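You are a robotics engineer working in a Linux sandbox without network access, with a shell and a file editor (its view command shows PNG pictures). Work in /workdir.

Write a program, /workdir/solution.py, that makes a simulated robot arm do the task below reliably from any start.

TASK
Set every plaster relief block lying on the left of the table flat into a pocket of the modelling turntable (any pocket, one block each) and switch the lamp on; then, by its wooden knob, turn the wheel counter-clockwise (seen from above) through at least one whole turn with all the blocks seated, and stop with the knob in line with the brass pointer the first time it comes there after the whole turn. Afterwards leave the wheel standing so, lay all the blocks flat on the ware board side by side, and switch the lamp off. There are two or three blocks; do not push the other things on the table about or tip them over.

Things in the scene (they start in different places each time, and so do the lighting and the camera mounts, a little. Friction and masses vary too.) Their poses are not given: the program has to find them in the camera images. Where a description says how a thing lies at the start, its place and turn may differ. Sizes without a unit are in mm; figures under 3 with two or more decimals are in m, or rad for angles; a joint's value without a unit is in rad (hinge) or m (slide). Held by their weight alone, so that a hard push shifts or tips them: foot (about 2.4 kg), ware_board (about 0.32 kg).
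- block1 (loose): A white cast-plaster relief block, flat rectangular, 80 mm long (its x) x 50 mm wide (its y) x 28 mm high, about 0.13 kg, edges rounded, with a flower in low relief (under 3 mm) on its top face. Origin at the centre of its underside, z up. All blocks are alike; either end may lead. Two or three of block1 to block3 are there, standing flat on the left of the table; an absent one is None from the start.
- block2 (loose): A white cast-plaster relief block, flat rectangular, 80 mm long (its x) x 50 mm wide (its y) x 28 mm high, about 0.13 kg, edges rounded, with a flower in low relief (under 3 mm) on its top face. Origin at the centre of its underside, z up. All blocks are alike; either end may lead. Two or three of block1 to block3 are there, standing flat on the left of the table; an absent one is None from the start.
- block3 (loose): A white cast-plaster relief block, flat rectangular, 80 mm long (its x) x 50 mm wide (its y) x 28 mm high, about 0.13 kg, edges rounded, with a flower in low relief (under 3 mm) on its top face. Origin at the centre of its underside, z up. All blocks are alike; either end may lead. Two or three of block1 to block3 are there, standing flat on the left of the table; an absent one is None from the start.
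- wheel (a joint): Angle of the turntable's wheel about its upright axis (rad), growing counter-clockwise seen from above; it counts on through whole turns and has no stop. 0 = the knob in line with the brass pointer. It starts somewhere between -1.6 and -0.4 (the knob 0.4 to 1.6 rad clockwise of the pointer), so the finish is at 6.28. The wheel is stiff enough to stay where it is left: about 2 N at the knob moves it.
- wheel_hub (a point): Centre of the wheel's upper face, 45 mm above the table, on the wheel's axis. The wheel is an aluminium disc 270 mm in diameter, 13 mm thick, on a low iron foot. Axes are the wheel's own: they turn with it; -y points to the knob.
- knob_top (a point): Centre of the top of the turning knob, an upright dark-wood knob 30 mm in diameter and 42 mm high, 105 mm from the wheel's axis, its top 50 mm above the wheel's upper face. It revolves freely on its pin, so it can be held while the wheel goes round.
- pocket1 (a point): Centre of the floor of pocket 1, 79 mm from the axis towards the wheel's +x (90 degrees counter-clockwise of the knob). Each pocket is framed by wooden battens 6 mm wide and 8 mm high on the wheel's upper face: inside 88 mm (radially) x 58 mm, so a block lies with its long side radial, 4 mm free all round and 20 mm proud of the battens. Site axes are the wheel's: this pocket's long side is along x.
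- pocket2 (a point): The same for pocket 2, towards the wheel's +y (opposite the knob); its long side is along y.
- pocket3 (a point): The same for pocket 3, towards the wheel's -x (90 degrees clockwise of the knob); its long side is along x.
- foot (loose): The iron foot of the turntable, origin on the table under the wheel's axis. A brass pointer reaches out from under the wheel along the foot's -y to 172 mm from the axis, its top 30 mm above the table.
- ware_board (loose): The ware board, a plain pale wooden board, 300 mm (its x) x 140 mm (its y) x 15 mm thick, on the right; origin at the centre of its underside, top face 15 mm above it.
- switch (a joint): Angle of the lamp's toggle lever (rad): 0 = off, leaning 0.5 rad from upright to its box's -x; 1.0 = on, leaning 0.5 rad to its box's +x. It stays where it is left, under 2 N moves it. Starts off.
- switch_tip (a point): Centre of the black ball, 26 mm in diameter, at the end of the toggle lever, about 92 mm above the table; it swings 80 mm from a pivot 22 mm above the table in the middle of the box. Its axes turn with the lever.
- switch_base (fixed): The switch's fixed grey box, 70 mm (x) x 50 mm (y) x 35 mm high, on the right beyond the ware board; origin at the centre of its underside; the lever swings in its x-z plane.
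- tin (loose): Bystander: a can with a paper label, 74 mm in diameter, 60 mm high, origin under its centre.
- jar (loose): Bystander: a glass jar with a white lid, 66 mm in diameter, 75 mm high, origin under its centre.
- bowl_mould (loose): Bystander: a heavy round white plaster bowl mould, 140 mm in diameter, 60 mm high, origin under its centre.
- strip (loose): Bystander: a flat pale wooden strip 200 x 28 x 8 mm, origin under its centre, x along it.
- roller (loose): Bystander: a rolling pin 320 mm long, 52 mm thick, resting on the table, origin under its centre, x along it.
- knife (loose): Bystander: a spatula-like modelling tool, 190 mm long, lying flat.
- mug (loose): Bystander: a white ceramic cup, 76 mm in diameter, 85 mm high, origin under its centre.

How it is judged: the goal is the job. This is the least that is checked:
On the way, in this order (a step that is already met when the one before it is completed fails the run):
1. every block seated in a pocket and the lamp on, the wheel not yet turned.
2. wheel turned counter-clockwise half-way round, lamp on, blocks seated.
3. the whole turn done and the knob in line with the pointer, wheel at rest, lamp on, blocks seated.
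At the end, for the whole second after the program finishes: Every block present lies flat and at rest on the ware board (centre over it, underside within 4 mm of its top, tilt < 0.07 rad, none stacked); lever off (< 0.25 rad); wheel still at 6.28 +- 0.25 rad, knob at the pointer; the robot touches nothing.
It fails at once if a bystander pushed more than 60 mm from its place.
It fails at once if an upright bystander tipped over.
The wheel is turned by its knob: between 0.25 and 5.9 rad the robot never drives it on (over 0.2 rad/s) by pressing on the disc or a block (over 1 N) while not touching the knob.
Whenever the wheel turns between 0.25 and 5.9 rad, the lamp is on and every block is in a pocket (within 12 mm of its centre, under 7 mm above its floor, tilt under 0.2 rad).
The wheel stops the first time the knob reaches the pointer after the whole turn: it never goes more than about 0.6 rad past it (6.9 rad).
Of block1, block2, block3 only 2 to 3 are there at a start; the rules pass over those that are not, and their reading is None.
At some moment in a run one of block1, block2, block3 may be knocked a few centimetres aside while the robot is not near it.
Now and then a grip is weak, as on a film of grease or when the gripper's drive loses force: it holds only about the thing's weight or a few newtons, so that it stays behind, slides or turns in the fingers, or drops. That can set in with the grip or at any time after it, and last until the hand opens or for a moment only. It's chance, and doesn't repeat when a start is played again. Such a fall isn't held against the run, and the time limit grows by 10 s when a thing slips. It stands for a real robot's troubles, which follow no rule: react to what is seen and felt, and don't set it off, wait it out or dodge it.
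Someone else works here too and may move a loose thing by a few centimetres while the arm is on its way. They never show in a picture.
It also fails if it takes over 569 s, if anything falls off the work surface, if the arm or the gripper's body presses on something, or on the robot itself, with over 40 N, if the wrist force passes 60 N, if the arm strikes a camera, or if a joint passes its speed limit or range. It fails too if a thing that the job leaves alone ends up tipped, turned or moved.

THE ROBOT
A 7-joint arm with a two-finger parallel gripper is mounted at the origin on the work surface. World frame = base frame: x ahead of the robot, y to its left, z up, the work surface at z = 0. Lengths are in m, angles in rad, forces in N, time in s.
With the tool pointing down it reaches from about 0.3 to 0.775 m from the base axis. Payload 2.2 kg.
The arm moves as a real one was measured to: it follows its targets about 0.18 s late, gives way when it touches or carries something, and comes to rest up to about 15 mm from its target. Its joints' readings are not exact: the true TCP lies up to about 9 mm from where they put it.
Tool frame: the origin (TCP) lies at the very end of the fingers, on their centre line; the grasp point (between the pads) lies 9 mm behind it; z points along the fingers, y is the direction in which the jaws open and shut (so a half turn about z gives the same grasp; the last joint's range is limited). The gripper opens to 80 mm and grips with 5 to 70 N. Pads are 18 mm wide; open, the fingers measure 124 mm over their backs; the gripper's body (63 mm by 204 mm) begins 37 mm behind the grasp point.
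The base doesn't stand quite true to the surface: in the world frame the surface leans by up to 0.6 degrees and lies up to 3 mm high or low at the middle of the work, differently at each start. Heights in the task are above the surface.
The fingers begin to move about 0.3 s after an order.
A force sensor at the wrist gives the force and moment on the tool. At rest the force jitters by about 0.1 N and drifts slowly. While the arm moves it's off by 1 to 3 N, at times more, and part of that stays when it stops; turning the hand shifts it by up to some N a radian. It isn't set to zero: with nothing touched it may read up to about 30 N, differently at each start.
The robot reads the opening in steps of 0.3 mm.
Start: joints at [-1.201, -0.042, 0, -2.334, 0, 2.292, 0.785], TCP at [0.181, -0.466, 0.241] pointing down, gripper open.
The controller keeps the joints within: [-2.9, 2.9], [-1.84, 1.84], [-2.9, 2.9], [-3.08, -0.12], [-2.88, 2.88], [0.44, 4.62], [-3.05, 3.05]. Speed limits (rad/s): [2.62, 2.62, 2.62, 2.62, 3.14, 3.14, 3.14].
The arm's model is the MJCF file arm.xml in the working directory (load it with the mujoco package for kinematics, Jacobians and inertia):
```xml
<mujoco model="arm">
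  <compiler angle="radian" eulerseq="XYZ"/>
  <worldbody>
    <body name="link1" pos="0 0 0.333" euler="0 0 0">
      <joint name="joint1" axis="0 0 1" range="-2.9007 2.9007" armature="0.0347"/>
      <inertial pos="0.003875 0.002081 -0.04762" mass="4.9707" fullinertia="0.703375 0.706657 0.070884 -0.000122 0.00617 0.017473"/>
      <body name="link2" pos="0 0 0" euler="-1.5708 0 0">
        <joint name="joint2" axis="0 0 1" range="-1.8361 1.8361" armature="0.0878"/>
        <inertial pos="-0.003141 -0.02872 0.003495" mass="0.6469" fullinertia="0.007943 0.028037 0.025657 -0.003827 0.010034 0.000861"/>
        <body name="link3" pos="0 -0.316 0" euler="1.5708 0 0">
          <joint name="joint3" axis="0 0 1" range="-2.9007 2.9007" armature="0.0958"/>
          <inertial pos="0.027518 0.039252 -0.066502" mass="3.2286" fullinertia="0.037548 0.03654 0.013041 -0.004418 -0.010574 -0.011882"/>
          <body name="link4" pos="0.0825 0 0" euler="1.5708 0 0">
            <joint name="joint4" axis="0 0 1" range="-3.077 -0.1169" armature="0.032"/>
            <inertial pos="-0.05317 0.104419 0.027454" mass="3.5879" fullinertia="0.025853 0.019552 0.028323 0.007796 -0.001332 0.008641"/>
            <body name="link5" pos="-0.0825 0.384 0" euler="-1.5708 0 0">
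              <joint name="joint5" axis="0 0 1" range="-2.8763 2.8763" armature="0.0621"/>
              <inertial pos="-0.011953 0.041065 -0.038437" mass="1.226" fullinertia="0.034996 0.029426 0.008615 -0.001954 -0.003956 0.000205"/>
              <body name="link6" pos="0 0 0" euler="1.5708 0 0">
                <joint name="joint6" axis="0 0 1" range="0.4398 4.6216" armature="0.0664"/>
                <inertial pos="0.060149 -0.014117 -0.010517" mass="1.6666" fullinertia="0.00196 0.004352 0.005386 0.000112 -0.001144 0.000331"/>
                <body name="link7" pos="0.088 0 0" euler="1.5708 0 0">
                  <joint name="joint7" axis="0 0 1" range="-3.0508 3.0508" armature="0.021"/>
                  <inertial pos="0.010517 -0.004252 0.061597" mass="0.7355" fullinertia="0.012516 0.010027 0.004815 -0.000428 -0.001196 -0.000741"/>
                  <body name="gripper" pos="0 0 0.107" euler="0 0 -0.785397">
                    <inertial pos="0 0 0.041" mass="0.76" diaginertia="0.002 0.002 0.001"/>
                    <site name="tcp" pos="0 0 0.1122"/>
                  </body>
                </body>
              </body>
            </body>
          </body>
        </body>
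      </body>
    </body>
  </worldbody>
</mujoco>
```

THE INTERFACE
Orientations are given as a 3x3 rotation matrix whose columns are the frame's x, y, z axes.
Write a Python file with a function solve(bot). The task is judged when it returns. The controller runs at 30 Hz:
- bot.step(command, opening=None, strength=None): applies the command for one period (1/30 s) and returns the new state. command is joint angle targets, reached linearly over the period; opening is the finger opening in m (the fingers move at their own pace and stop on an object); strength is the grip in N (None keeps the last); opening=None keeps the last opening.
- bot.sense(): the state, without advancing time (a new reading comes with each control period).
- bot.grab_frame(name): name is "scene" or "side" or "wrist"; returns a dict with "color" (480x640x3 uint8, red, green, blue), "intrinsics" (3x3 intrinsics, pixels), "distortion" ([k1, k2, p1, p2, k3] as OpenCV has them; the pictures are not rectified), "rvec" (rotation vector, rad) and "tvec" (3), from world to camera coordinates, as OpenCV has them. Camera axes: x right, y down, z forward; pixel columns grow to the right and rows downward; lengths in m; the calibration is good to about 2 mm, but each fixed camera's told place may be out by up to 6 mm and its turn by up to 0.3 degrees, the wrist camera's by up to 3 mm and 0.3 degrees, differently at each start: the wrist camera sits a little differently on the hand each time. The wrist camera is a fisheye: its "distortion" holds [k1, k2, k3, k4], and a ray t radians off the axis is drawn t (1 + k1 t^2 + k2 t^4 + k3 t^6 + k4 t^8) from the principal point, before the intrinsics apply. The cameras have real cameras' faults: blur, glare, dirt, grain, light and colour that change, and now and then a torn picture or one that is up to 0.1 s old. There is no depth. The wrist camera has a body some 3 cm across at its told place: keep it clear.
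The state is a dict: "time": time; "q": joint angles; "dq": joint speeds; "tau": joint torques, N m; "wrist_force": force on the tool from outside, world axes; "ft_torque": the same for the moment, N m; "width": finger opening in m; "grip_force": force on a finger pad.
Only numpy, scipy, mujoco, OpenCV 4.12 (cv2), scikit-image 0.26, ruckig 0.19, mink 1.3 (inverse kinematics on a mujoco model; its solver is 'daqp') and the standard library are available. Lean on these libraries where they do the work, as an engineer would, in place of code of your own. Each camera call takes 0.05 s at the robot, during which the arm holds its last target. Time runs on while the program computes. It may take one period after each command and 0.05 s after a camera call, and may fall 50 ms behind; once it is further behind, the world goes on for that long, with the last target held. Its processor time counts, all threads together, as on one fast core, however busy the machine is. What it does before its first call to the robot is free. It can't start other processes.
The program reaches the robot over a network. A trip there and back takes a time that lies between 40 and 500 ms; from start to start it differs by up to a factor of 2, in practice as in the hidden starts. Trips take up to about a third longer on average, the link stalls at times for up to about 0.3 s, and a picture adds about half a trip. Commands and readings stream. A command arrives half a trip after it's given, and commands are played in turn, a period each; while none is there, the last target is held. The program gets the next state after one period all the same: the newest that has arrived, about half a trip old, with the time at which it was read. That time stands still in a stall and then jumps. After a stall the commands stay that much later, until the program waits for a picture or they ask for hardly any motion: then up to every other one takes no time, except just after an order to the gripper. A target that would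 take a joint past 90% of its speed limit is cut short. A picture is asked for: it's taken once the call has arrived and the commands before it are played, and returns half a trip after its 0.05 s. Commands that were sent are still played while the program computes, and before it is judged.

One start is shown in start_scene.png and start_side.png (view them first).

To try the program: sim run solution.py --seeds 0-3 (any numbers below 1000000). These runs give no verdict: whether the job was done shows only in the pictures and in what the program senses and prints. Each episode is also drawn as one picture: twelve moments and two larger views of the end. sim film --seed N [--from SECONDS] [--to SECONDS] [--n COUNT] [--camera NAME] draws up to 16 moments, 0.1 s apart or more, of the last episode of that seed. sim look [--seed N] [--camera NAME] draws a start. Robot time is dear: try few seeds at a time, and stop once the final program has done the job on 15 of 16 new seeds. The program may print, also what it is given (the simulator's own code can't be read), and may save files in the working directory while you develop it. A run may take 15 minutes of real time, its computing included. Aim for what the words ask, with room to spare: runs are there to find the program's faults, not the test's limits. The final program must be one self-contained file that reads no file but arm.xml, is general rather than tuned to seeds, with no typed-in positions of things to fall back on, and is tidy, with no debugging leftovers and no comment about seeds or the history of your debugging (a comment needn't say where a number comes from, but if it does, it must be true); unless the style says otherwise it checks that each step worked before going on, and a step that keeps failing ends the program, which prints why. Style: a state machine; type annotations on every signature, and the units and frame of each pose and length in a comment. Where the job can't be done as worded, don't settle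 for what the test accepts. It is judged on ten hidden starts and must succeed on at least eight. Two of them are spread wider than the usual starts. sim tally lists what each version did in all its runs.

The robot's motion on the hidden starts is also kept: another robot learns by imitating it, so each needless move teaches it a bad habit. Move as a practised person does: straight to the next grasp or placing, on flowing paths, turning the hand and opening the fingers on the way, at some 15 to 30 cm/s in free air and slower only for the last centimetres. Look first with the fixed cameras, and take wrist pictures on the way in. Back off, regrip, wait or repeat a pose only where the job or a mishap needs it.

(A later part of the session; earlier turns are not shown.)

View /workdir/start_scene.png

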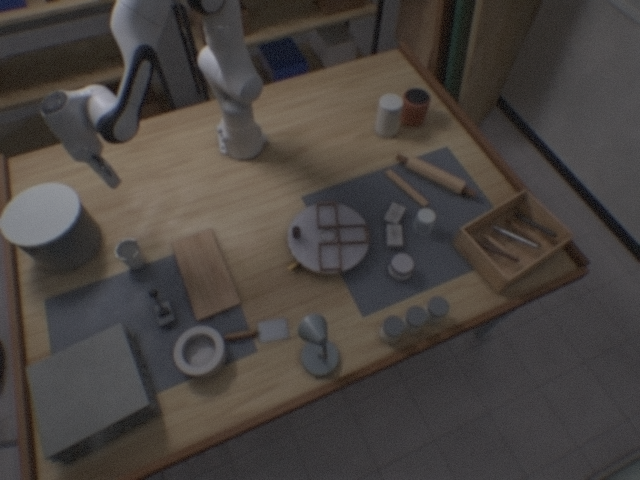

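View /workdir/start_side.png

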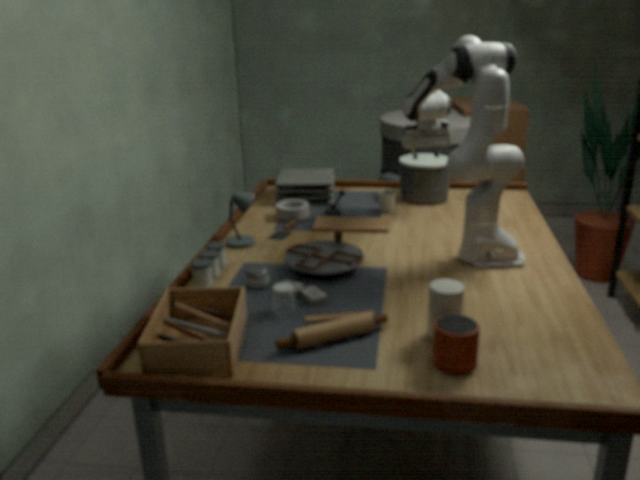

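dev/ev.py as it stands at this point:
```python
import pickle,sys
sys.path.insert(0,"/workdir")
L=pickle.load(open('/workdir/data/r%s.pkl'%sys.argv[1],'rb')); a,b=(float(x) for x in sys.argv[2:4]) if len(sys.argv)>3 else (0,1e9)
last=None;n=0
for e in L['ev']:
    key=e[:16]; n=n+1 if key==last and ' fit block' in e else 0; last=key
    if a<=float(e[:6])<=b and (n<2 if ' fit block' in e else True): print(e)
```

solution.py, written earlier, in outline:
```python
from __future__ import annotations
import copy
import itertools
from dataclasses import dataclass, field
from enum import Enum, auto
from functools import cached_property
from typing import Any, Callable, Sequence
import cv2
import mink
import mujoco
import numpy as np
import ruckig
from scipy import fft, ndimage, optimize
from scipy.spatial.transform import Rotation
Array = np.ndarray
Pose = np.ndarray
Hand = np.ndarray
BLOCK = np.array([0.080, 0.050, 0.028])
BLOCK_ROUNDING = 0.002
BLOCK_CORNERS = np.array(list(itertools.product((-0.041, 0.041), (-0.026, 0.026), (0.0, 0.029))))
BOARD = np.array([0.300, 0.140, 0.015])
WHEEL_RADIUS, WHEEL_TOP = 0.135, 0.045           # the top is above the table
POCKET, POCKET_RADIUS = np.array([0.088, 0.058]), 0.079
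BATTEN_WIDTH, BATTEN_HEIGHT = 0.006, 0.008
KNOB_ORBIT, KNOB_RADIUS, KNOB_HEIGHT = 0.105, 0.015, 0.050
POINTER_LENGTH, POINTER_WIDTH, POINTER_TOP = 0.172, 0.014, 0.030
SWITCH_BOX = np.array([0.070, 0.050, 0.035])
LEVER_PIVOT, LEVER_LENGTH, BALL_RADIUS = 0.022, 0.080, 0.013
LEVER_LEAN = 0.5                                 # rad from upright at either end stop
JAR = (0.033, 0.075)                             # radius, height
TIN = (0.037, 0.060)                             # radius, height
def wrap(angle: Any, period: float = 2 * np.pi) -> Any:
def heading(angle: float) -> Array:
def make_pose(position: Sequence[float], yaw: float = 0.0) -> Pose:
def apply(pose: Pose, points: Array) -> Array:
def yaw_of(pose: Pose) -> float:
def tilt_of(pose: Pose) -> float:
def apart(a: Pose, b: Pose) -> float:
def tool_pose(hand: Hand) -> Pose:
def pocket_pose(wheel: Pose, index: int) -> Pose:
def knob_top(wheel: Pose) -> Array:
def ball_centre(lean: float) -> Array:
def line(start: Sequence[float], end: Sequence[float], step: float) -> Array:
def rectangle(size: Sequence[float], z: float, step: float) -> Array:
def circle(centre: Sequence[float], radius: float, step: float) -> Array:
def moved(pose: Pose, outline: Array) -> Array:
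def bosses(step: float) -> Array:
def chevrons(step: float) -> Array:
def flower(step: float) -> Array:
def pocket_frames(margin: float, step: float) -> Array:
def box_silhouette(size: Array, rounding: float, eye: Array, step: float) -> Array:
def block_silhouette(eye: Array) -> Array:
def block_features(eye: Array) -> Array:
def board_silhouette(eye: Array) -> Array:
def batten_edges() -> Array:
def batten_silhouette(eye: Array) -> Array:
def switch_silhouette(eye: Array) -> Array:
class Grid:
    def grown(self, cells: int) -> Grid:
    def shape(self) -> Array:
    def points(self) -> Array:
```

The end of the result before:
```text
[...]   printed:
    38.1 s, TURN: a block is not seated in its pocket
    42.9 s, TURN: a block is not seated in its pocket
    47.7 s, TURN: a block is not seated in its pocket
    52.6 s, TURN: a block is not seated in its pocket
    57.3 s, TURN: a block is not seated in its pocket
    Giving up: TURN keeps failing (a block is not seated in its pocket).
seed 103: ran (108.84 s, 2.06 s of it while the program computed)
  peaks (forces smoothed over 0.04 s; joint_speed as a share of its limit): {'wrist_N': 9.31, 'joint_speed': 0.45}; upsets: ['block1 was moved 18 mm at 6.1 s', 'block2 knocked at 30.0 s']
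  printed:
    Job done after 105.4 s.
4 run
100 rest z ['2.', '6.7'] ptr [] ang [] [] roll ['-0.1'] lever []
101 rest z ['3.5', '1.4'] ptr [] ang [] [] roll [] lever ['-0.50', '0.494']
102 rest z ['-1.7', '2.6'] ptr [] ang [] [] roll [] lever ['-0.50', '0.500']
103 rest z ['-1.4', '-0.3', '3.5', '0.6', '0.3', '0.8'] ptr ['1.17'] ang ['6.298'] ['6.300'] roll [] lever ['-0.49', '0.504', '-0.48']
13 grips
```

```bash
cd /workdir/dev; python ev.py 100 5 42 | cut -c1-150; echo; python ev.py 101 26 40 | cut -c1-150; echo; python ev.py 102 30 44 | cut -c1-150; cat show.py common.py
```

View /workdir/pics/s0.png

```text
   7.8 k 115 f 3     fit block_ sup 1.00 vis 1.00 [0.4401 0.2821 0.0045] yaw 1.690 tilt 0.025 tr 0.55
   7.8 k 115 f 3     fit block_ sup 0.47 vis 1.00 [ 0.4568  0.2195 -0.0027] yaw 2.796 tilt 0.003
   7.8 k 115 f 3   descend [0.4398 0.282  0.0194 1.6903 0.    ]
  10.4 k 188 f 3   grip True w 0.0499 f 35.0 err [ 1.3  0.4 -1.1]
  10.4 k 188 f 3 SEAT
  13.3 k 245 f 4     fit block_ sup 0.81 vis 0.79 [0.5483 0.1261 0.0989] yaw 2.401 tilt 0.038 tr 0.62 tr 0.80
  13.3 k 245 f 4     fit block_ sup 0.73 vis 0.87 [0.5399 0.1338 0.0986] yaw 2.408 tilt 0.005 tr 0.28 tr 0.62
  13.3 k 245 f 4     fit batten sup 0.97 vis 0.10 [0.6076 0.0726 0.048 ] yaw -0.758 tilt 0.000
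  13.3 k 245 f 4     fit batten sup 0.93 vis 0.10 [0.6056 0.0706 0.048 ] yaw -0.782 tilt 0.000
  13.3 k 245 f 4     fit batten sup 0.36 vis 0.14 [0.617  0.08   0.0389] yaw -0.775 tilt 0.000
  13.3 k 245 f 4   set_down inhand [ 0.0007 -0.0009  0.0137] tilt 0.036
  13.3 k 245 f 4   descend [0.5514 0.1271 0.0616 2.3876 0.    ]
  15.3 k 305 f 4   rest err [1.3 0.1 2. ]
  15.3 k 305 f 4 PICK
  18.1 k 358 f 5     fit block_ sup 0.96 vis 1.00 [0.6977 0.2509 0.0041] yaw 1.366 tilt 0.016 tr 0.50
  18.1 k 358 f 5     fit block_ sup 0.52 vis 0.77 [0.6349 0.1751 0.0046] yaw 0.126 tilt 0.001
  18.1 k 358 f 5     see_upright [0.7596 0.2446 0.0045]
  18.1 k 358 f 5     fit block_ sup 0.51 vis 1.00 [0.7639 0.2257 0.0001] yaw 1.571 tilt 0.003
  18.1 k 358 f 5     fit batten sup 1.00 vis 0.09 [0.6031 0.075  0.049 ] yaw -0.779 tilt 0.000
  18.1 k 358 f 5     fit batten sup 0.98 vis 0.08 [0.5994 0.0816 0.0529] yaw -0.822 tilt 0.000
  18.1 k 358 f 5     fit batten sup 1.00 vis 0.09 [0.6064 0.07   0.0459] yaw -0.743 tilt 0.000
  18.1 k 358 f 5   descend [0.6975 0.2509 0.0191 1.3655 0.    ]
  20.9 k 440 f 5   grip False w 0.0416 f 10.3 err [20.1  1.3 43.2]
  21.3 k 452 f 5 !! 21.3 s, PICK: the fingers missed the block
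  21.3 k 452 f 5 PICK
  23.3 k 484 f 6     fit block_ sup 1.00 vis 1.00 [0.6972 0.2503 0.0038] yaw 1.365 tilt 0.015 tr 0.50
  23.3 k 484 f 6     fit block_ sup 0.47 vis 0.95 [0.7502 0.243  0.0068] yaw 1.344 tilt 0.003
  23.3 k 484 f 6     see_upright [0.7596 0.2521 0.0045]
  23.3 k 484 f 6     fit block_ sup 0.44 vis 0.91 [ 0.7566  0.2268 -0.0034] yaw 1.455 tilt 0.004
  23.3 k 484 f 6     fit batten sup 1.00 vis 0.03 [0.6037 0.0741 0.0488] yaw -0.772 tilt 0.000
  23.3 k 484 f 6     fit batten sup 1.00 vis 0.03 [0.6183 0.0646 0.0479] yaw -0.629 tilt 0.000
  23.3 k 484 f 6     fit batten sup 0.76 vis 0.03 [0.5919 0.0826 0.0482] yaw -0.896 tilt 0.000
  23.3 k 484 f 6   descend [ 0.6894  0.2285  0.0187  1.3655 -0.1   ]
  26.0 k 560 f 6   grip True w 0.0502 f 34.8 err [0.7 0.8 1.4]
  26.0 k 560 f 6 SEAT
  28.6 k 613 f 7     fit block_ sup 0.62 vis 1.00 [0.6632 0.134  0.0967] yaw 0.807 tilt 0.103 tr 0.37 tr 0.42
  28.6 k 613 f 7     fit block_ sup 0.63 vis 1.00 [0.6689 0.1414 0.0918] yaw 0.814 tilt 0.113 tr 0.26 tr 0.47
  28.6 k 613 f 7     fit batten sup 0.91 vis 0.34 [0.6064 0.0732 0.0504] yaw -0.767 tilt 0.002
  28.6 k 613 f 7     fit batten sup 0.74 vis 0.29 [0.6085 0.0708 0.0475] yaw -0.786 tilt 0.001
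  28.6 k 613 f 7     fit batten sup 0.34 vis 0.47 [0.5948 0.0846 0.0439] yaw -0.806 tilt 0.000
  28.6 k 613 f 7   set_down inhand [ 0.0164 -0.004   0.018 ] tilt 0.343
  28.6 k 613 f 7   descend [0.6524 0.1158 0.0805 0.7733 0.    ]
  30.8 k 670 f 7   rest err [2.8 1.  6.7]
  30.8 k 670 f 7 PICK
  33.6 k 727 f 8     fit block_ sup 0.64 vis 1.00 [0.7929 0.1504 0.0063] yaw 1.553 tilt 0.011 tr 0.00
  33.6 k 727 f 8     fit block_ sup 0.42 vis 0.82 [0.784  0.2279 0.0053] yaw 0.657 tilt 0.008
  33.6 k 727 f 8 !! 33.6 s, PICK: the block is not where it was
  33.6 k 727 f 8 SEARCH
  35.6 k 761 f 9     fit block_ sup 0.76 vis 0.93 [0.6428 0.1259 0.025 ] yaw 0.794 tilt 0.012 tr 0.09
  35.6 k 761 f 9     fit block_ sup 0.92 vis 1.00 [0.6482 0.0186 0.0088] yaw 2.366 tilt 0.011
  35.6 k 761 f 9 PICK
  37.8 k 793 f10     fit block_ sup 0.28 vis 1.00 [0.7836 0.245  0.0603] yaw 2.395 tilt 0.006
  37.8 k 793 f10     fit block_ sup 0.42 vis 0.97 [0.7151 0.1652 0.0592] yaw 1.916 tilt 0.013
  37.8 k 793 f10 !! 37.8 s, PICK: the block is not where it was
  37.8 k 793 f10 SEARCH
  39.8 k 820 f11     fit block_ sup 0.62 vis 0.95 [0.6326 0.1252 0.0144] yaw 0.803 tilt 0.005 tr 0.16
  39.8 k 820 f11     fit block_ sup 0.63 vis 1.00 [0.6725 0.147  0.0119] yaw 2.373 tilt 0.004 tr 0.08
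  39.8 k 820 f11 !! 39.8 s, SEARCH: the block was not found
  39.8 k 820 f11 SEARCH
  41.8 k 846 f12     fit block_ sup 0.78 vis 1.00 [0.6468 0.123  0.0242] yaw 0.829 tilt 0.036 tr 0.16
  41.8 k 846 f12     fit block_ sup 0.63 vis 1.00 [0.6667 0.1429 0.0068] yaw 2.229 tilt 0.006 tr 0.06
  41.8 k 846 f12 !! 41.8 s, SEARCH: the block was not found
  41.8 k 846 f12 SEARCH

  26.9 k 630 f 7     fit switch sup 0.91 vis 1.00 [ 0.4731 -0.3989  0.0001] yaw 0.018 tilt 0.001
  26.9 k 630 f 7     see_lever -0.5096447424682362
  26.9 k 630 f 7   descend [ 0.4347 -0.3996  0.0852  1.5886  0.    ]
  31.2 k 736 f 8     see_lever 0.4946262041900089
  31.2 k 736 f 8 TURN
  34.1 k 805 f 9     fit batten sup 0.82 vis 0.74 [0.6225 0.039  0.0547] yaw -0.772 tilt 0.001
  34.1 k 805 f 9     fit batten sup 0.31 vis 0.90 [ 0.5782 -0.0063  0.0523] yaw -0.770 tilt 0.000
  34.1 k 805 f 9     fit batten sup 0.48 vis 0.81 [0.5759 0.0833 0.0568] yaw -0.779 tilt 0.000
  34.1 k 805 f 9     fit block_ sup 0.95 vis 1.00 [0.5638 0.0991 0.038 ] yaw 2.367 tilt 0.005 tr 0.41
  34.1 k 805 f 9 !! 34.1 s, TURN: a block is not seated in its pocket
  34.1 k 805 f 9 PICK
  36.3 k 845 f10     fit block_ sup 0.88 vis 1.00 [0.5624 0.0942 0.0451] yaw 2.357 tilt 0.010 tr 0.47
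  36.3 k 845 f10     fit block_ sup 0.67 vis 1.00 [0.6143 0.0473 0.0362] yaw 0.791 tilt 0.016 tr 0.11
  36.3 k 845 f10     fit batten sup 0.68 vis 0.44 [0.6218 0.0434 0.0495] yaw -0.776 tilt 0.001
  36.3 k 845 f10     fit batten sup 0.57 vis 0.46 [0.6186 0.047  0.0483] yaw -0.773 tilt 0.001
  36.3 k 845 f10     fit batten sup 0.28 vis 0.79 [0.5779 0.087  0.0473] yaw -0.772 tilt 0.001
  36.3 k 845 f10 TURN
  38.3 k 885 f11     fit batten sup 0.86 vis 0.84 [0.6229 0.0388 0.054 ] yaw -0.767 tilt 0.002
  38.3 k 885 f11     fit batten sup 0.47 vis 0.85 [0.5773 0.084  0.0516] yaw -0.765 tilt 0.001
  38.3 k 885 f11     fit batten sup 0.32 vis 0.89 [ 0.5787 -0.0057  0.0516] yaw -0.773 tilt 0.000
  38.3 k 885 f11     fit block_ sup 0.95 vis 1.00 [0.5637 0.0991 0.038 ] yaw 2.368 tilt 0.006 tr 0.41
  38.3 k 885 f11 !! 38.3 s, TURN: a block is not seated in its pocket
  38.3 k 885 f11 PICK

  30.9 k 696 f 7     fit switch sup 0.81 vis 1.00 [ 0.5674 -0.3872 -0.0054] yaw 0.209 tilt 0.000
  30.9 k 696 f 7     see_lever -0.5098018944257049
  30.9 k 696 f 7   descend [ 0.5299 -0.3951  0.0798  1.7797  0.    ]
  35.0 k 789 f 8     see_lever 0.5009127856774674
  35.0 k 789 f 8 TURN
  38.1 k 853 f 9     fit batten sup 0.98 vis 0.74 [0.6412 0.0226 0.0471] yaw -0.935 tilt 0.001
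  38.1 k 853 f 9     fit batten sup 0.41 vis 0.94 [ 0.5898 -0.015   0.0455] yaw -0.936 tilt 0.000
  38.1 k 853 f 9     fit batten sup 0.52 vis 0.81 [ 0.6788 -0.0287  0.0481] yaw -0.936 tilt 0.001
  38.1 k 853 f 9     fit block_ sup 0.94 vis 1.00 [0.6004 0.0884 0.0399] yaw 2.203 tilt 0.015 tr 0.34
  38.1 k 853 f 9 !! 38.1 s, TURN: a block is not seated in its pocket
  38.1 k 853 f 9 PICK
  40.5 k 894 f10     fit block_ sup 0.99 vis 1.00 [0.5985 0.0912 0.0434] yaw 2.207 tilt 0.014 tr 0.63
  40.5 k 894 f10     fit block_ sup 0.85 vis 1.00 [0.638  0.1318 0.0388] yaw 2.211 tilt 0.007 tr 0.09
  40.5 k 894 f10     fit batten sup 0.82 vis 0.65 [0.6403 0.028  0.0455] yaw -0.939 tilt 0.001
  40.5 k 894 f10     fit batten sup 0.42 vis 0.83 [0.6035 0.078  0.0441] yaw -0.934 tilt 0.001
  40.5 k 894 f10     fit batten sup 0.41 vis 0.72 [0.6281 0.045  0.0437] yaw -0.934 tilt 0.000
  40.5 k 894 f10 TURN
  42.9 k 935 f11     fit batten sup 0.98 vis 0.78 [0.6411 0.0225 0.0474] yaw -0.935 tilt 0.001
  42.9 k 935 f11     fit batten sup 0.52 vis 0.80 [ 0.6785 -0.0289  0.0487] yaw -0.936 tilt 0.001
  42.9 k 935 f11     fit batten sup 0.40 vis 0.94 [ 0.5898 -0.0152  0.0458] yaw -0.936 tilt 0.000
  42.9 k 935 f11     fit block_ sup 0.96 vis 1.00 [0.6006 0.0884 0.0399] yaw 2.201 tilt 0.016 tr 0.32
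  42.9 k 935 f11 !! 42.9 s, TURN: a block is not seated in its pocket
  42.9 k 935 f11 PICK
from common import *
import sys; sys.path.insert(0,'/workdir'); import solution as S
s=sys.argv[1]; L=pickle.load(open('/workdir/data/r%s.pkl'%s,'rb'))
if '-q' not in sys.argv: print('\n'.join(L['ev']))
ims=[]; sel=[int(x) for x in sys.argv[2:] if x[0]!='-']
for i,f in enumerate(L['f']):
    if (sel and i not in sel) or (not sel and f['name']!='wrist'): continue
    im=f['color'].copy(); v=S.View(f,1)
    for n,p,sup in f['fits']:
        for u in v.project(S.apply(p,getattr(S,n)(S.apply(np.linalg.inv(p),v.eye))[::2,:3])): cv2.circle(im,tuple(np.round(u).astype(int)),1,(255,0,0) if sup<.6 else (0,255,0),-1)
    cv2.putText(im,'%d %s'%(i,f['tag']),(5,25),0,0.9,(255,255,0),2); ims.append(im if sel else cv2.resize(im,None,fx=.7,fy=.7,interpolation=cv2.INTER_AREA))
n=min(len(ims),3 if sel else 4)
while len(ims)%n: ims.append(ims[0]*0)
save('/workdir/pics/a.png',np.vstack([np.hstack(ims[i:i+n]) for i in range(0,len(ims),n)]))
log=L['log']; x=np.array([l[1] for l in log]); q=np.array([l[2]['q'] for l in log]); F=np.array([l[2]['wrist_force'] for l in log]); p=np.array([fk(a)[0] for a in q]); k=np.arange(len(q))
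from scipy.spatial import cKDTree
off=[]
for i in k:
    seg=x[max(0,i-40):i+1,:3]; seg=np.vstack([np.linspace(seg[:-1],seg[1:],8).reshape(-1,3),seg]); e=p[i]-seg; off.append(e[np.linalg.norm(e,axis=1).argmin()])
plot('/workdir/pics/b.png',[('xyz',k,x[:,:3]),('yaw roll',k,x[:,3:]),('speed',k,np.r_[0,np.linalg.norm(np.diff(x[:,:3],axis=0),axis=1)*30]),('off path mm',k,1e3*np.array(off).clip(-.008,.008)),('F',k,F-F[0]),('w, g',k,[[l[2]['width']*1e3,l[2]['grip_force']] for l in log])],w=2000,h=240)
import numpy as np, cv2, pickle, glob, mujoco
from scipy.spatial.transform import Rotation as Rot
def proj(f,P):
    R=cv2.Rodrigues(np.array(f['rvec'],float))[0]; c=P@R.T+f['tvec']; K=f['intrinsics']; d=f['distortion']
    x=c[...,0]/c[...,2]; y=c[...,1]/c[...,2]; r2=x*x+y*y
    if len(d)==4:
        r=np.sqrt(r2)+1e-12; t=np.arctan2(np.hypot(c[...,0],c[...,1]),c[...,2]); s=t*(1+d[0]*t**2)/r*np.sign(c[...,2])
    else: s=1+d[0]*r2+d[1]*r2*r2
    return np.stack([K[0,0]*x*s+K[0,2],K[1,1]*y*s+K[1,2]],-1)
def ortho(f,z,x0=0.15,x1=0.9,y0=-0.65,y1=0.65,res=0.001,img=None):
    xs=np.arange(x0,x1,res); ys=np.arange(y0,y1,res)
    X,Y=np.meshgrid(xs,ys,indexing='ij')
    uv=proj(f,np.stack([X,Y,np.full_like(X,z)],-1)).astype(np.float32)
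    return cv2.remap(f['color'] if img is None else img,uv[...,0],uv[...,1],cv2.INTER_CUBIC)
def save(fn,im): cv2.imwrite(fn,np.clip(im,0,255).astype(np.uint8)[...,::-1])
def campos(f):
    R=cv2.Rodrigues(np.array(f['rvec'],float))[0]; return -R.T@f['tvec'],R.T
m=mujoco.MjModel.from_xml_path('/workdir/arm.xml'); d=mujoco.MjData(m)
def fk(q):
    d.qpos[:]=q; mujoco.mj_kinematics(m,d); return d.site_xpos[0].copy(),d.site_xmat[0].reshape(3,3).copy()
def plot(fn,panels,w=1800,h=260):
    cols=[(220,0,0),(0,160,0),(0,0,220),(200,150,0),(160,0,160),(0,160,160),(0,0,0)]; out=[]
    for name,x,Y in panels:
        im=np.full((h,w,3),255,np.uint8); Y=np.array(Y,float).reshape(len(x),-1); x=np.array(x,float); lo,hi=np.nanmin(Y),np.nanmax(Y); hi+=1e-9
        X=(60+(x-x.min())/(np.ptp(x))*(w-70)).astype(int)
        for v in np.linspace(lo,hi,5):
            y=int(h-20-(v-lo)/(hi-lo)*(h-40)); cv2.line(im,(60,y),(w,y),(225,225,225)); cv2.putText(im,'%.3g'%v,(0,y),0,0.45,(0,0,0))
        if lo<0<hi: y=int(h-20-(0-lo)/(hi-lo)*(h-40)); cv2.line(im,(60,y),(w,y),(120,120,120))
        for v in np.linspace(x.min(),x.max(),16): cv2.putText(im,'%.1f'%v,(int(50+(v-x.min())/np.ptp(x)*(w-70)),h-4),0,0.45,(0,0,0))
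        for j in range(Y.shape[1]): cv2.polylines(im,[np.c_[X,(h-20-(Y[:,j]-lo)/(hi-lo)*(h-40)).astype(int)].astype(np.int32)],False,cols[j%7],1,cv2.LINE_AA)
        cv2.putText(im,name,(70,14),0,0.55,(0,0,0)); out.append(im)
    save(fn,np.vstack(out))
```

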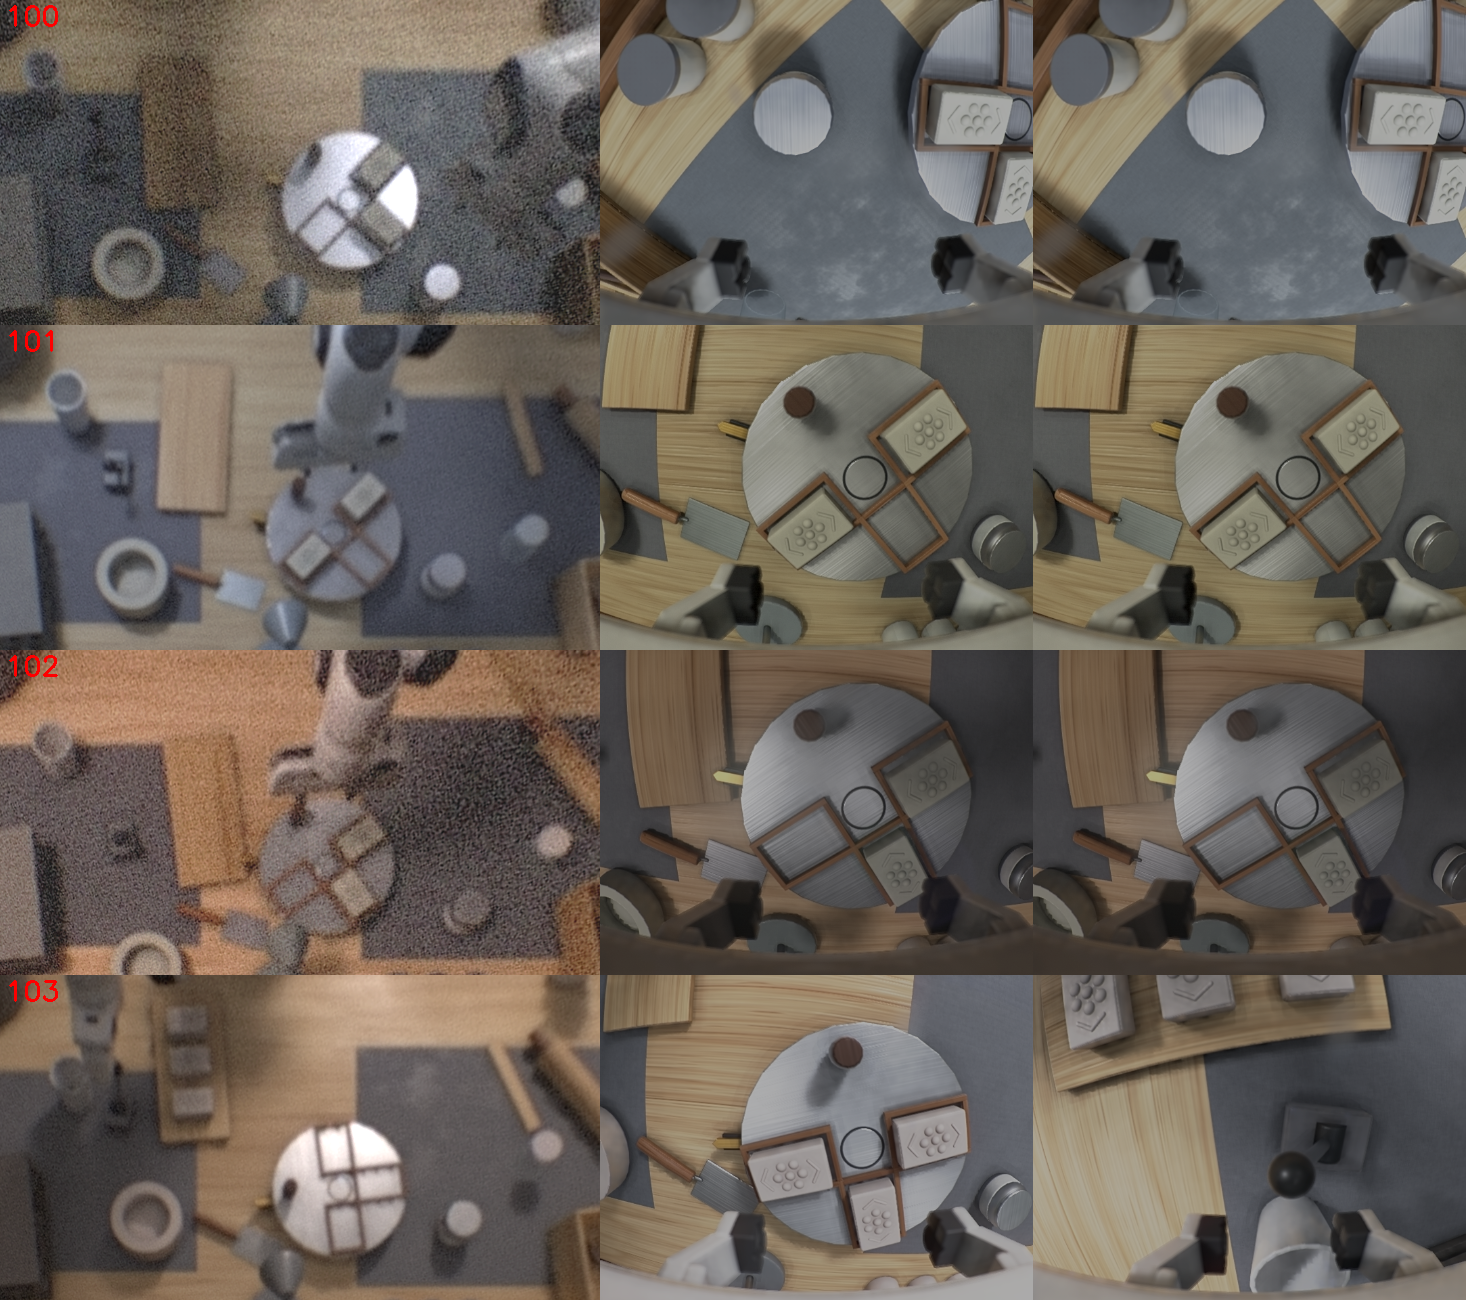

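```bash
cd /workdir/dev; python ev.py 100 0 5 | cut -c1-200; python show.py 100 0 2 3 5 6 7 -q
```

View /workdir/pics/a.png

View /workdir/pics/b.png

```text
   0.0 k   0 f-1 SURVEY
   2.3 k   0 f 2     survey_blocks [array([0.4325, 0.285 ]), array([0.6625, 0.2475]), array([0.7425, 0.1775])]
   2.3 k   0 f 2 PICK
```

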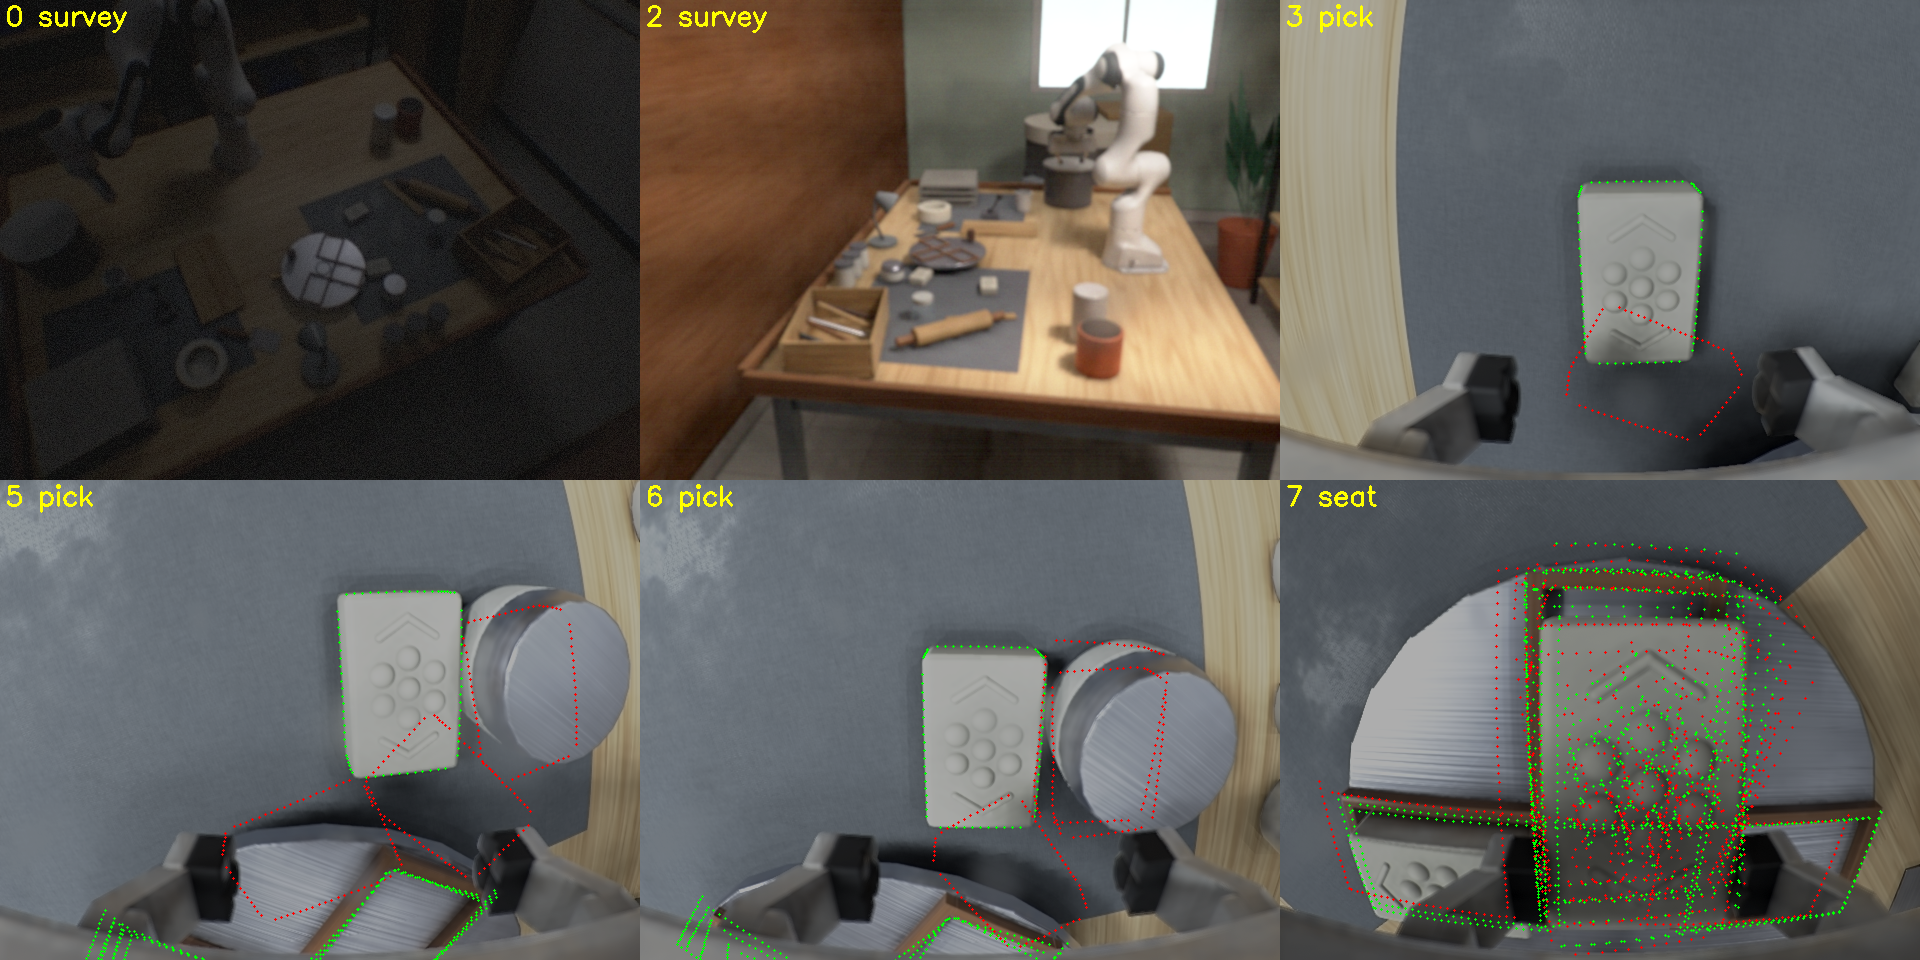

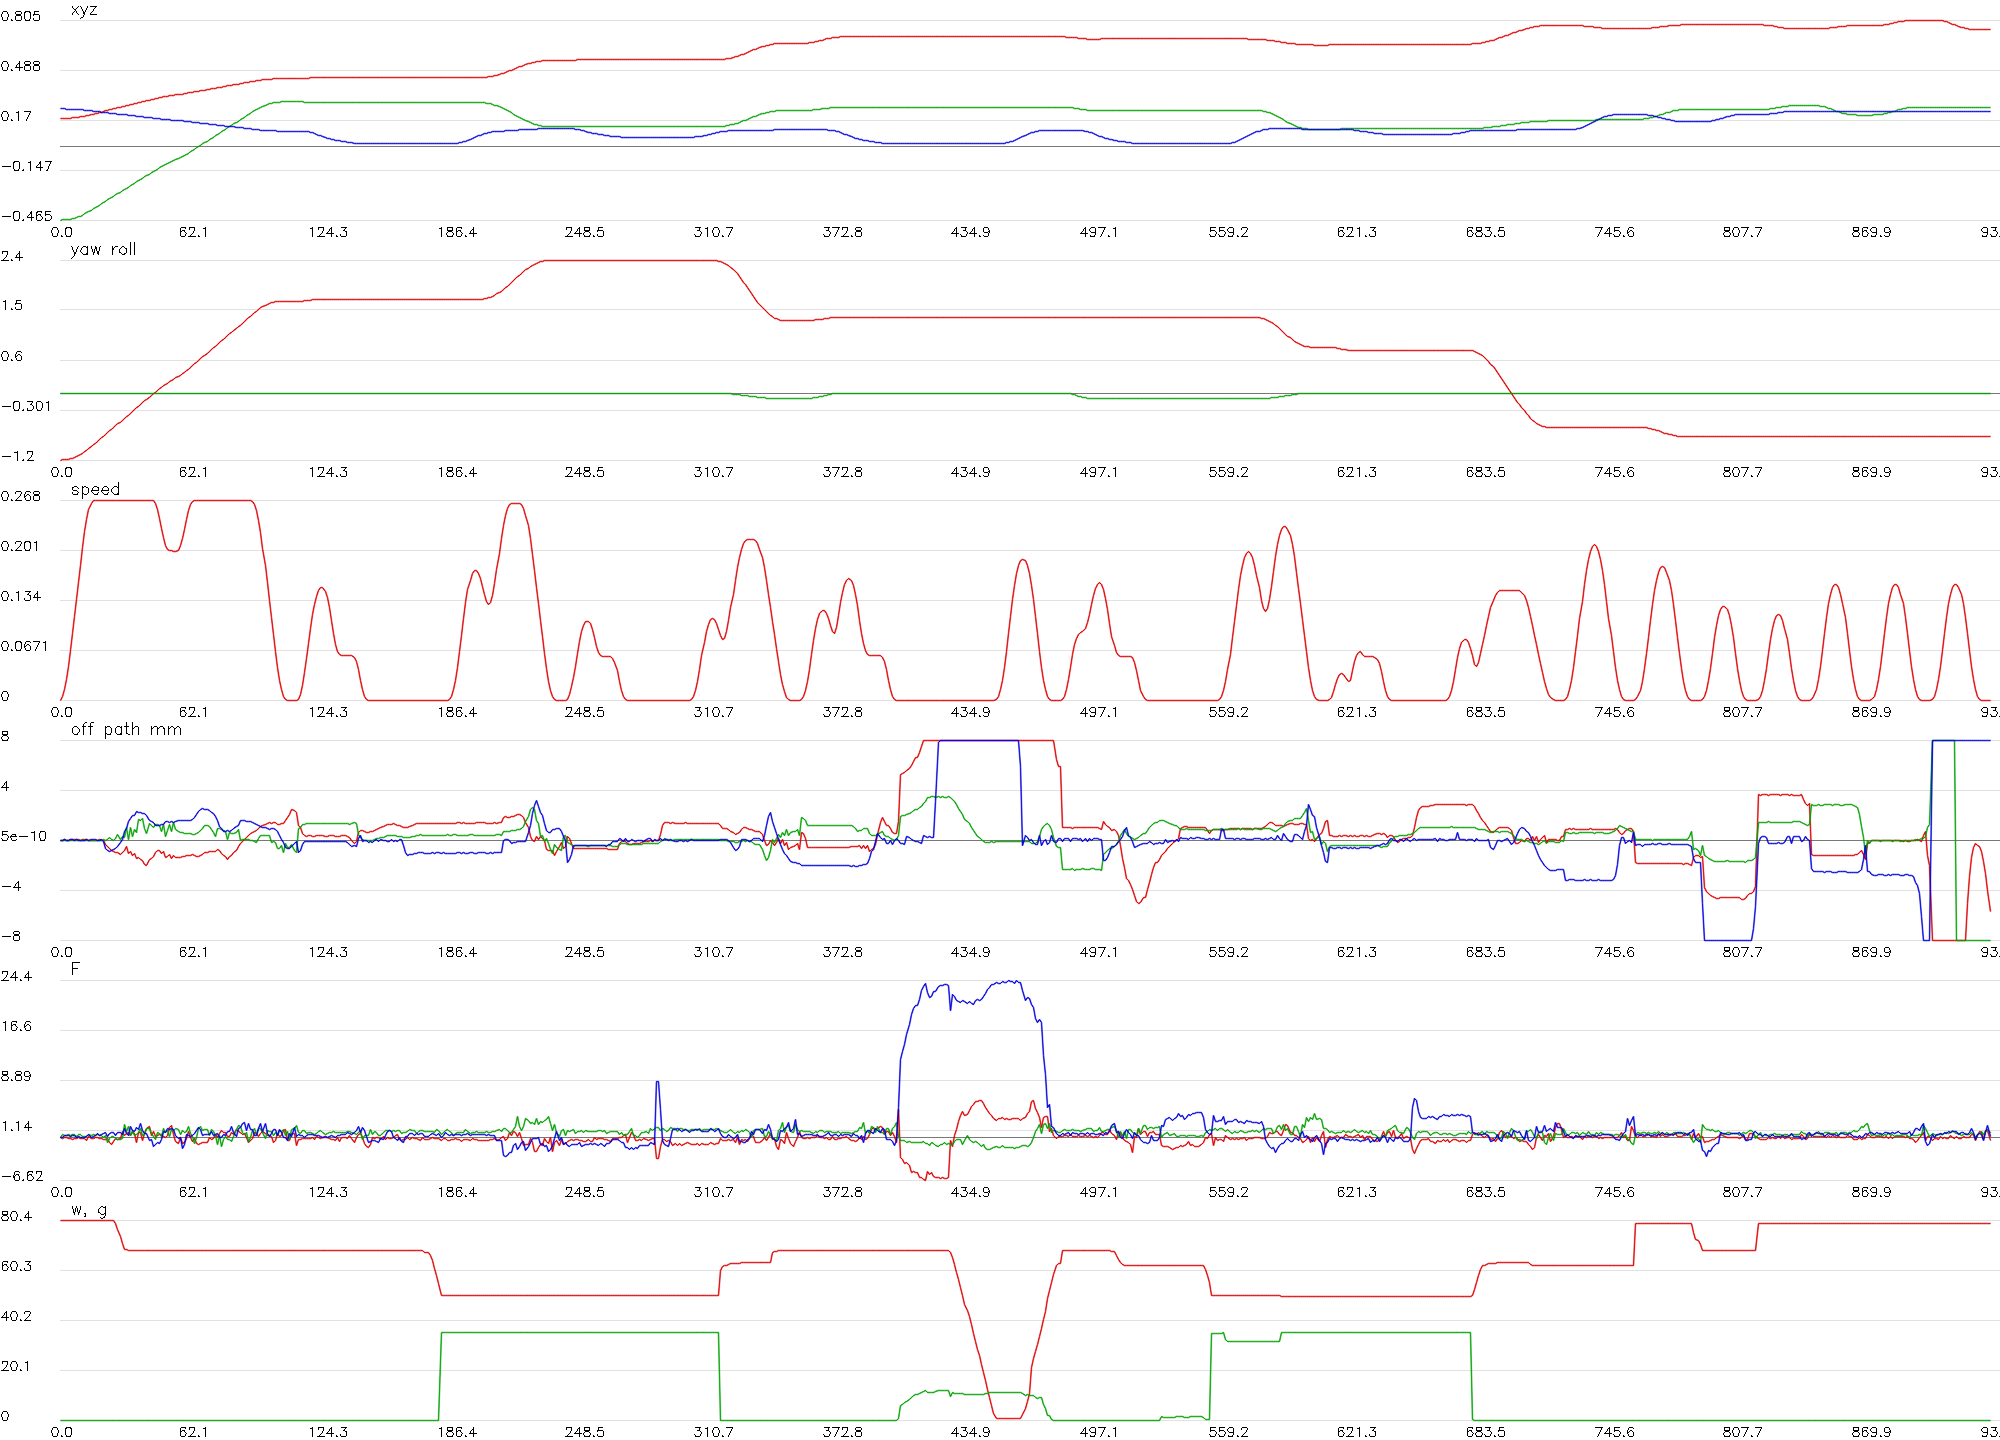

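```bash
cd /workdir/dev; cat replay.py; cat t3.py; grep -A24 "k 613" <(python - <<'EOF'
import pickle,sys
sys.path.insert(0,'/workdir')
L=pickle.load(open('/workdir/data/r100.pkl','rb'))
print('\n'.join(e[:140] for e in L['ev']))
EOF
) | head -30
python - <<'EOF'
from common import *
import sys; sys.path.insert(0,'/workdir'); import solution as S
L=pickle.load(open('/workdir/data/r100.pkl','rb'))
f=L['f'][7]; n,a,clear=[c for c in f['calls'] if c[0]=='see_held_block'][0]
v=S.View(f,0.8); im=f['color'].copy()
for u in v.project(S.apply(a[0],S.block_features(S.apply(np.linalg.inv(a[0]),v.eye))[:,:3])): cv2.circle(im,tuple(np.round(u).astype(int)),1,(255,0,0),-1)
im[clear==0]//=2
sc=np.mean([L['f'][i]['color'] for i in (0,1)],axis=0); o=ortho(L['f'][0],0.028,0.3,0.85,0.05,0.6,0.00115,img=sc.astype(np.float32))[:480]; o=cv2.resize(o*110/o.mean(),(480,480))
save('/workdir/pics/a.png',np.hstack([im,o]))
EOF
```

View /workdir/pics/a.png

```text
# re-run the recorded perception calls with the current code
from common import *
import sys,time; sys.path.insert(0,'/workdir'); import solution as S
np.set_printoptions(precision=4,suppress=True)
names=sys.argv[1].split(','); line=[]
of=S.fit
def nf(*a,**k):
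    x=of(*a,**k); line.append('[sup %.2f vis %.2f]'%(x.support,x.visible)); return x
S.fit=nf
ot=S.trace
def tr(v,o,p):
    x=ot(v,o,p)
    if o[0,2]>-0.014 or len(o)>90: line.append('%.2f'%x)
    return x
S.trace=tr
def sh(x):
    if isinstance(x,list): return [sh(a) for a in x]
    if isinstance(x,np.ndarray): return '%s y%.3f t%.3f'%(x[:3,3],S.yaw_of(x),S.tilt_of(x))
    return x
for s in sys.argv[2:]:
    L=pickle.load(open('/workdir/data/r%s.pkl'%s,'rb'))
    for i,f in enumerate(L['f']):
        for n,a,clear in f['calls']:
            if n in names:
                v=S.View(f,0.8); v.clear=clear; line.clear(); t=time.time()
                x=getattr(S,n)(v,*(a if n!="see_held_block" else (a[0],max(0.01,a[1]) if len(a)>1 else 0.01))); print(s,i,n[4:],sh(x),' '.join(line[:9]),len(line),'%.2fs'%(time.time()-t))
from common import *
import time,sys,types
S=types.ModuleType('S'); sys.modules['S']=S; exec(open('p1_head.py').read()+open('p2_find.py').read(),S.__dict__); globals().update({k:v for k,v in S.__dict__.items() if k[:2]!='__'})
ims=[]
for s in range(28):
    o=pickle.load(open('../data/s%d.pkl'%s,'rb')); f=dict(o['f'][0]); f['color']=(f['color'].astype(np.float32)+o['f'][2]['color'])/2
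    t0=time.time(); v=View(f,1.0); sd=View(o['f'][1],1.0)
    ws,w=survey_wheel(v,half_table(0,0.004)); bs,b=survey_board(v,sd); sw=survey_switch(v,sd,b)
    v.hide(apply(w,circle([0,0,0],.13,.01)[:,:3])); U=[]
    for size in (JAR,TIN):
        sc,p=survey_upright(v,sd,size); U.append((sc,p,size)); v.hide(apply(p,circle([0,0,size[1]],size[0],.01)[:,:3]))
    g=half_table(1,0.0025); B=survey_blocks(v,g,0,in_reach(g)&(g.points[...,1]>w[1,3]))
    print(s,'%.2f %.2f'%(ws,bs),[round(u[0],2) for u in U],len(B),'%.2f'%(time.time()-t0))
    vis=np.ascontiguousarray(np.clip(f['color']*90/f['color'].mean(),0,255).astype(np.uint8))
    def dr(p,o,col):
        for u in v.project(apply(p,o[:,:3])): cv2.circle(vis,tuple(np.round(u).astype(int)),0,col)
    dr(w,pocket_frames(.003,.01),(0,255,0)); dr(b,rectangle(BOARD,.015,.01),(0,0,255)); dr(sw[0],np.vstack([rectangle(SWITCH_BOX,.035,.006),circle(ball_centre(-.5),.016,.006)]),(255,255,0))
    for p in B: dr(p,rectangle(BLOCK,.028,.005),(255,0,0))
    for (sc,p,size),c in zip(U,[(0,255,255),(255,0,255)]): dr(p,circle([0,0,size[1]],size[0],.005),c)
    x=vis[130:370,70:500].copy(); cv2.putText(x,str(s),(5,20),0,0.7,(255,0,0),2); ims.append(x)
save('../pics/a.png',np.vstack([np.hstack(ims[i:i+4]) for i in range(0,28,4)]))
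  28.6 k 613 f 7     fit block_ sup 0.62 vis 1.00 [0.6632 0.134  0.0967] yaw 0.807 tilt 0.103 tr 0.37 tr 0.42
  28.6 k 613 f 7     fit block_ sup 0.63 vis 1.00 [0.6689 0.1414 0.0918] yaw 0.814 tilt 0.113 tr 0.26 tr 0.47
  28.6 k 613 f 7     fit block_ sup 0.50 vis 0.88 [0.6519 0.122  0.0927] yaw 0.844 tilt 0.148 tr 0.37 tr 0.51
  28.6 k 613 f 7     fit block_ sup 0.62 vis 1.00 [0.6661 0.1384 0.0966] yaw 0.786 tilt 0.241 tr 0.32 tr 0.55
  28.6 k 613 f 7     fit block_ sup 0.57 vis 1.00 [0.6578 0.1297 0.0948] yaw 0.797 tilt 0.234 tr 0.18 tr 0.60
  28.6 k 613 f 7     fit block_ sup 0.49 vis 1.00 [0.667  0.1322 0.094 ] yaw 0.798 tilt 0.190 tr 0.24 tr 0.49
  28.6 k 613 f 7     fit block_ sup 0.71 vis 0.88 [0.6561 0.1286 0.095 ] yaw 0.851 tilt 0.299 tr 0.39 tr 0.44
  28.6 k 613 f 7     fit block_ sup 0.56 vis 1.00 [0.6651 0.1389 0.0915] yaw 0.849 tilt 0.294 tr 0.23 tr 0.53
  28.6 k 613 f 7     fit block_ sup 0.72 vis 1.00 [0.6634 0.1344 0.0892] yaw 0.835 tilt 0.210 tr 0.07 tr 0.65
  28.6 k 613 f 7     fit block_ sup 0.54 vis 1.00 [0.6693 0.1418 0.0987] yaw 0.802 tilt 0.394 tr 0.17 tr 0.41
  28.6 k 613 f 7     fit block_ sup 0.52 vis 1.00 [0.6612 0.1307 0.0927] yaw 0.790 tilt 0.395 tr 0.14 tr 0.51
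  28.6 k 613 f 7     fit block_ sup 0.54 vis 1.00 [0.6708 0.1373 0.0983] yaw 0.750 tilt 0.400 tr 0.05 tr 0.50
  28.6 k 613 f 7     fit block_ sup 0.65 vis 0.88 [0.6549 0.1248 0.0921] yaw 0.855 tilt 0.344 tr 0.47 tr 0.69
  28.6 k 613 f 7     fit block_ sup 0.66 vis 1.00 [0.6624 0.1326 0.0869] yaw 0.847 tilt 0.377 tr 0.30 tr 0.62
  28.6 k 613 f 7     fit block_ sup 0.60 vis 0.98 [0.6585 0.1294 0.091 ] yaw 0.879 tilt 0.440 tr 0.03 tr 0.55
  28.6 k 613 f 7     fit batten sup 0.91 vis 0.34 [0.6064 0.0732 0.0504] yaw -0.767 tilt 0.002
  28.6 k 613 f 7     fit batten sup 0.74 vis 0.29 [0.6085 0.0708 0.0475] yaw -0.786 tilt 0.001
  28.6 k 613 f 7     fit batten sup 0.34 vis 0.47 [0.5948 0.0846 0.0439] yaw -0.806 tilt 0.000
  28.6 k 613 f 7   set_down inhand [ 0.0164 -0.004   0.018 ] tilt 0.343
  28.6 k 613 f 7   descend [0.6524 0.1158 0.0805 0.7733 0.    ]
  30.8 k 670 f 7   rest err [2.8 1.  6.7]
  30.8 k 670 f 7 PICK
  33.6 k 727 f 8     fit block_ sup 0.64 vis 1.00 [0.7929 0.1504 0.0063] yaw 1.553 tilt 0.011 tr 0.00
  33.6 k 727 f 8     fit block_ sup 0.42 vis 0.82 [0.784  0.2279 0.0053] yaw 0.657 tilt 0.008
  33.6 k 727 f 8 !! 33.6 s, PICK: the block is not where it was
  33.6 k 727 f 8 SEARCH
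  35.6 k 761 f 9     fit block_ sup 0.76 vis 0.93 [0.6428 0.1259 0.025 ] yaw 0.794 tilt 0.012 tr 0.09
  35.6 k 761 f 9     fit block_ sup 0.92 vis 1.00 [0.6482 0.0186 0.0088] yaw 2.366 tilt 0.011
  35.6 k 761 f 9     fit block_ sup 0.58 vis 0.77 [0.5969 0.0747 0.0143] yaw 2.374 tilt 0.003
  35.6 k 761 f 9     fit block_ sup 0.75 vis 1.00 [0.7574 0.2479 0.0082] yaw 2.400 tilt 0.008 tr 0.13
```

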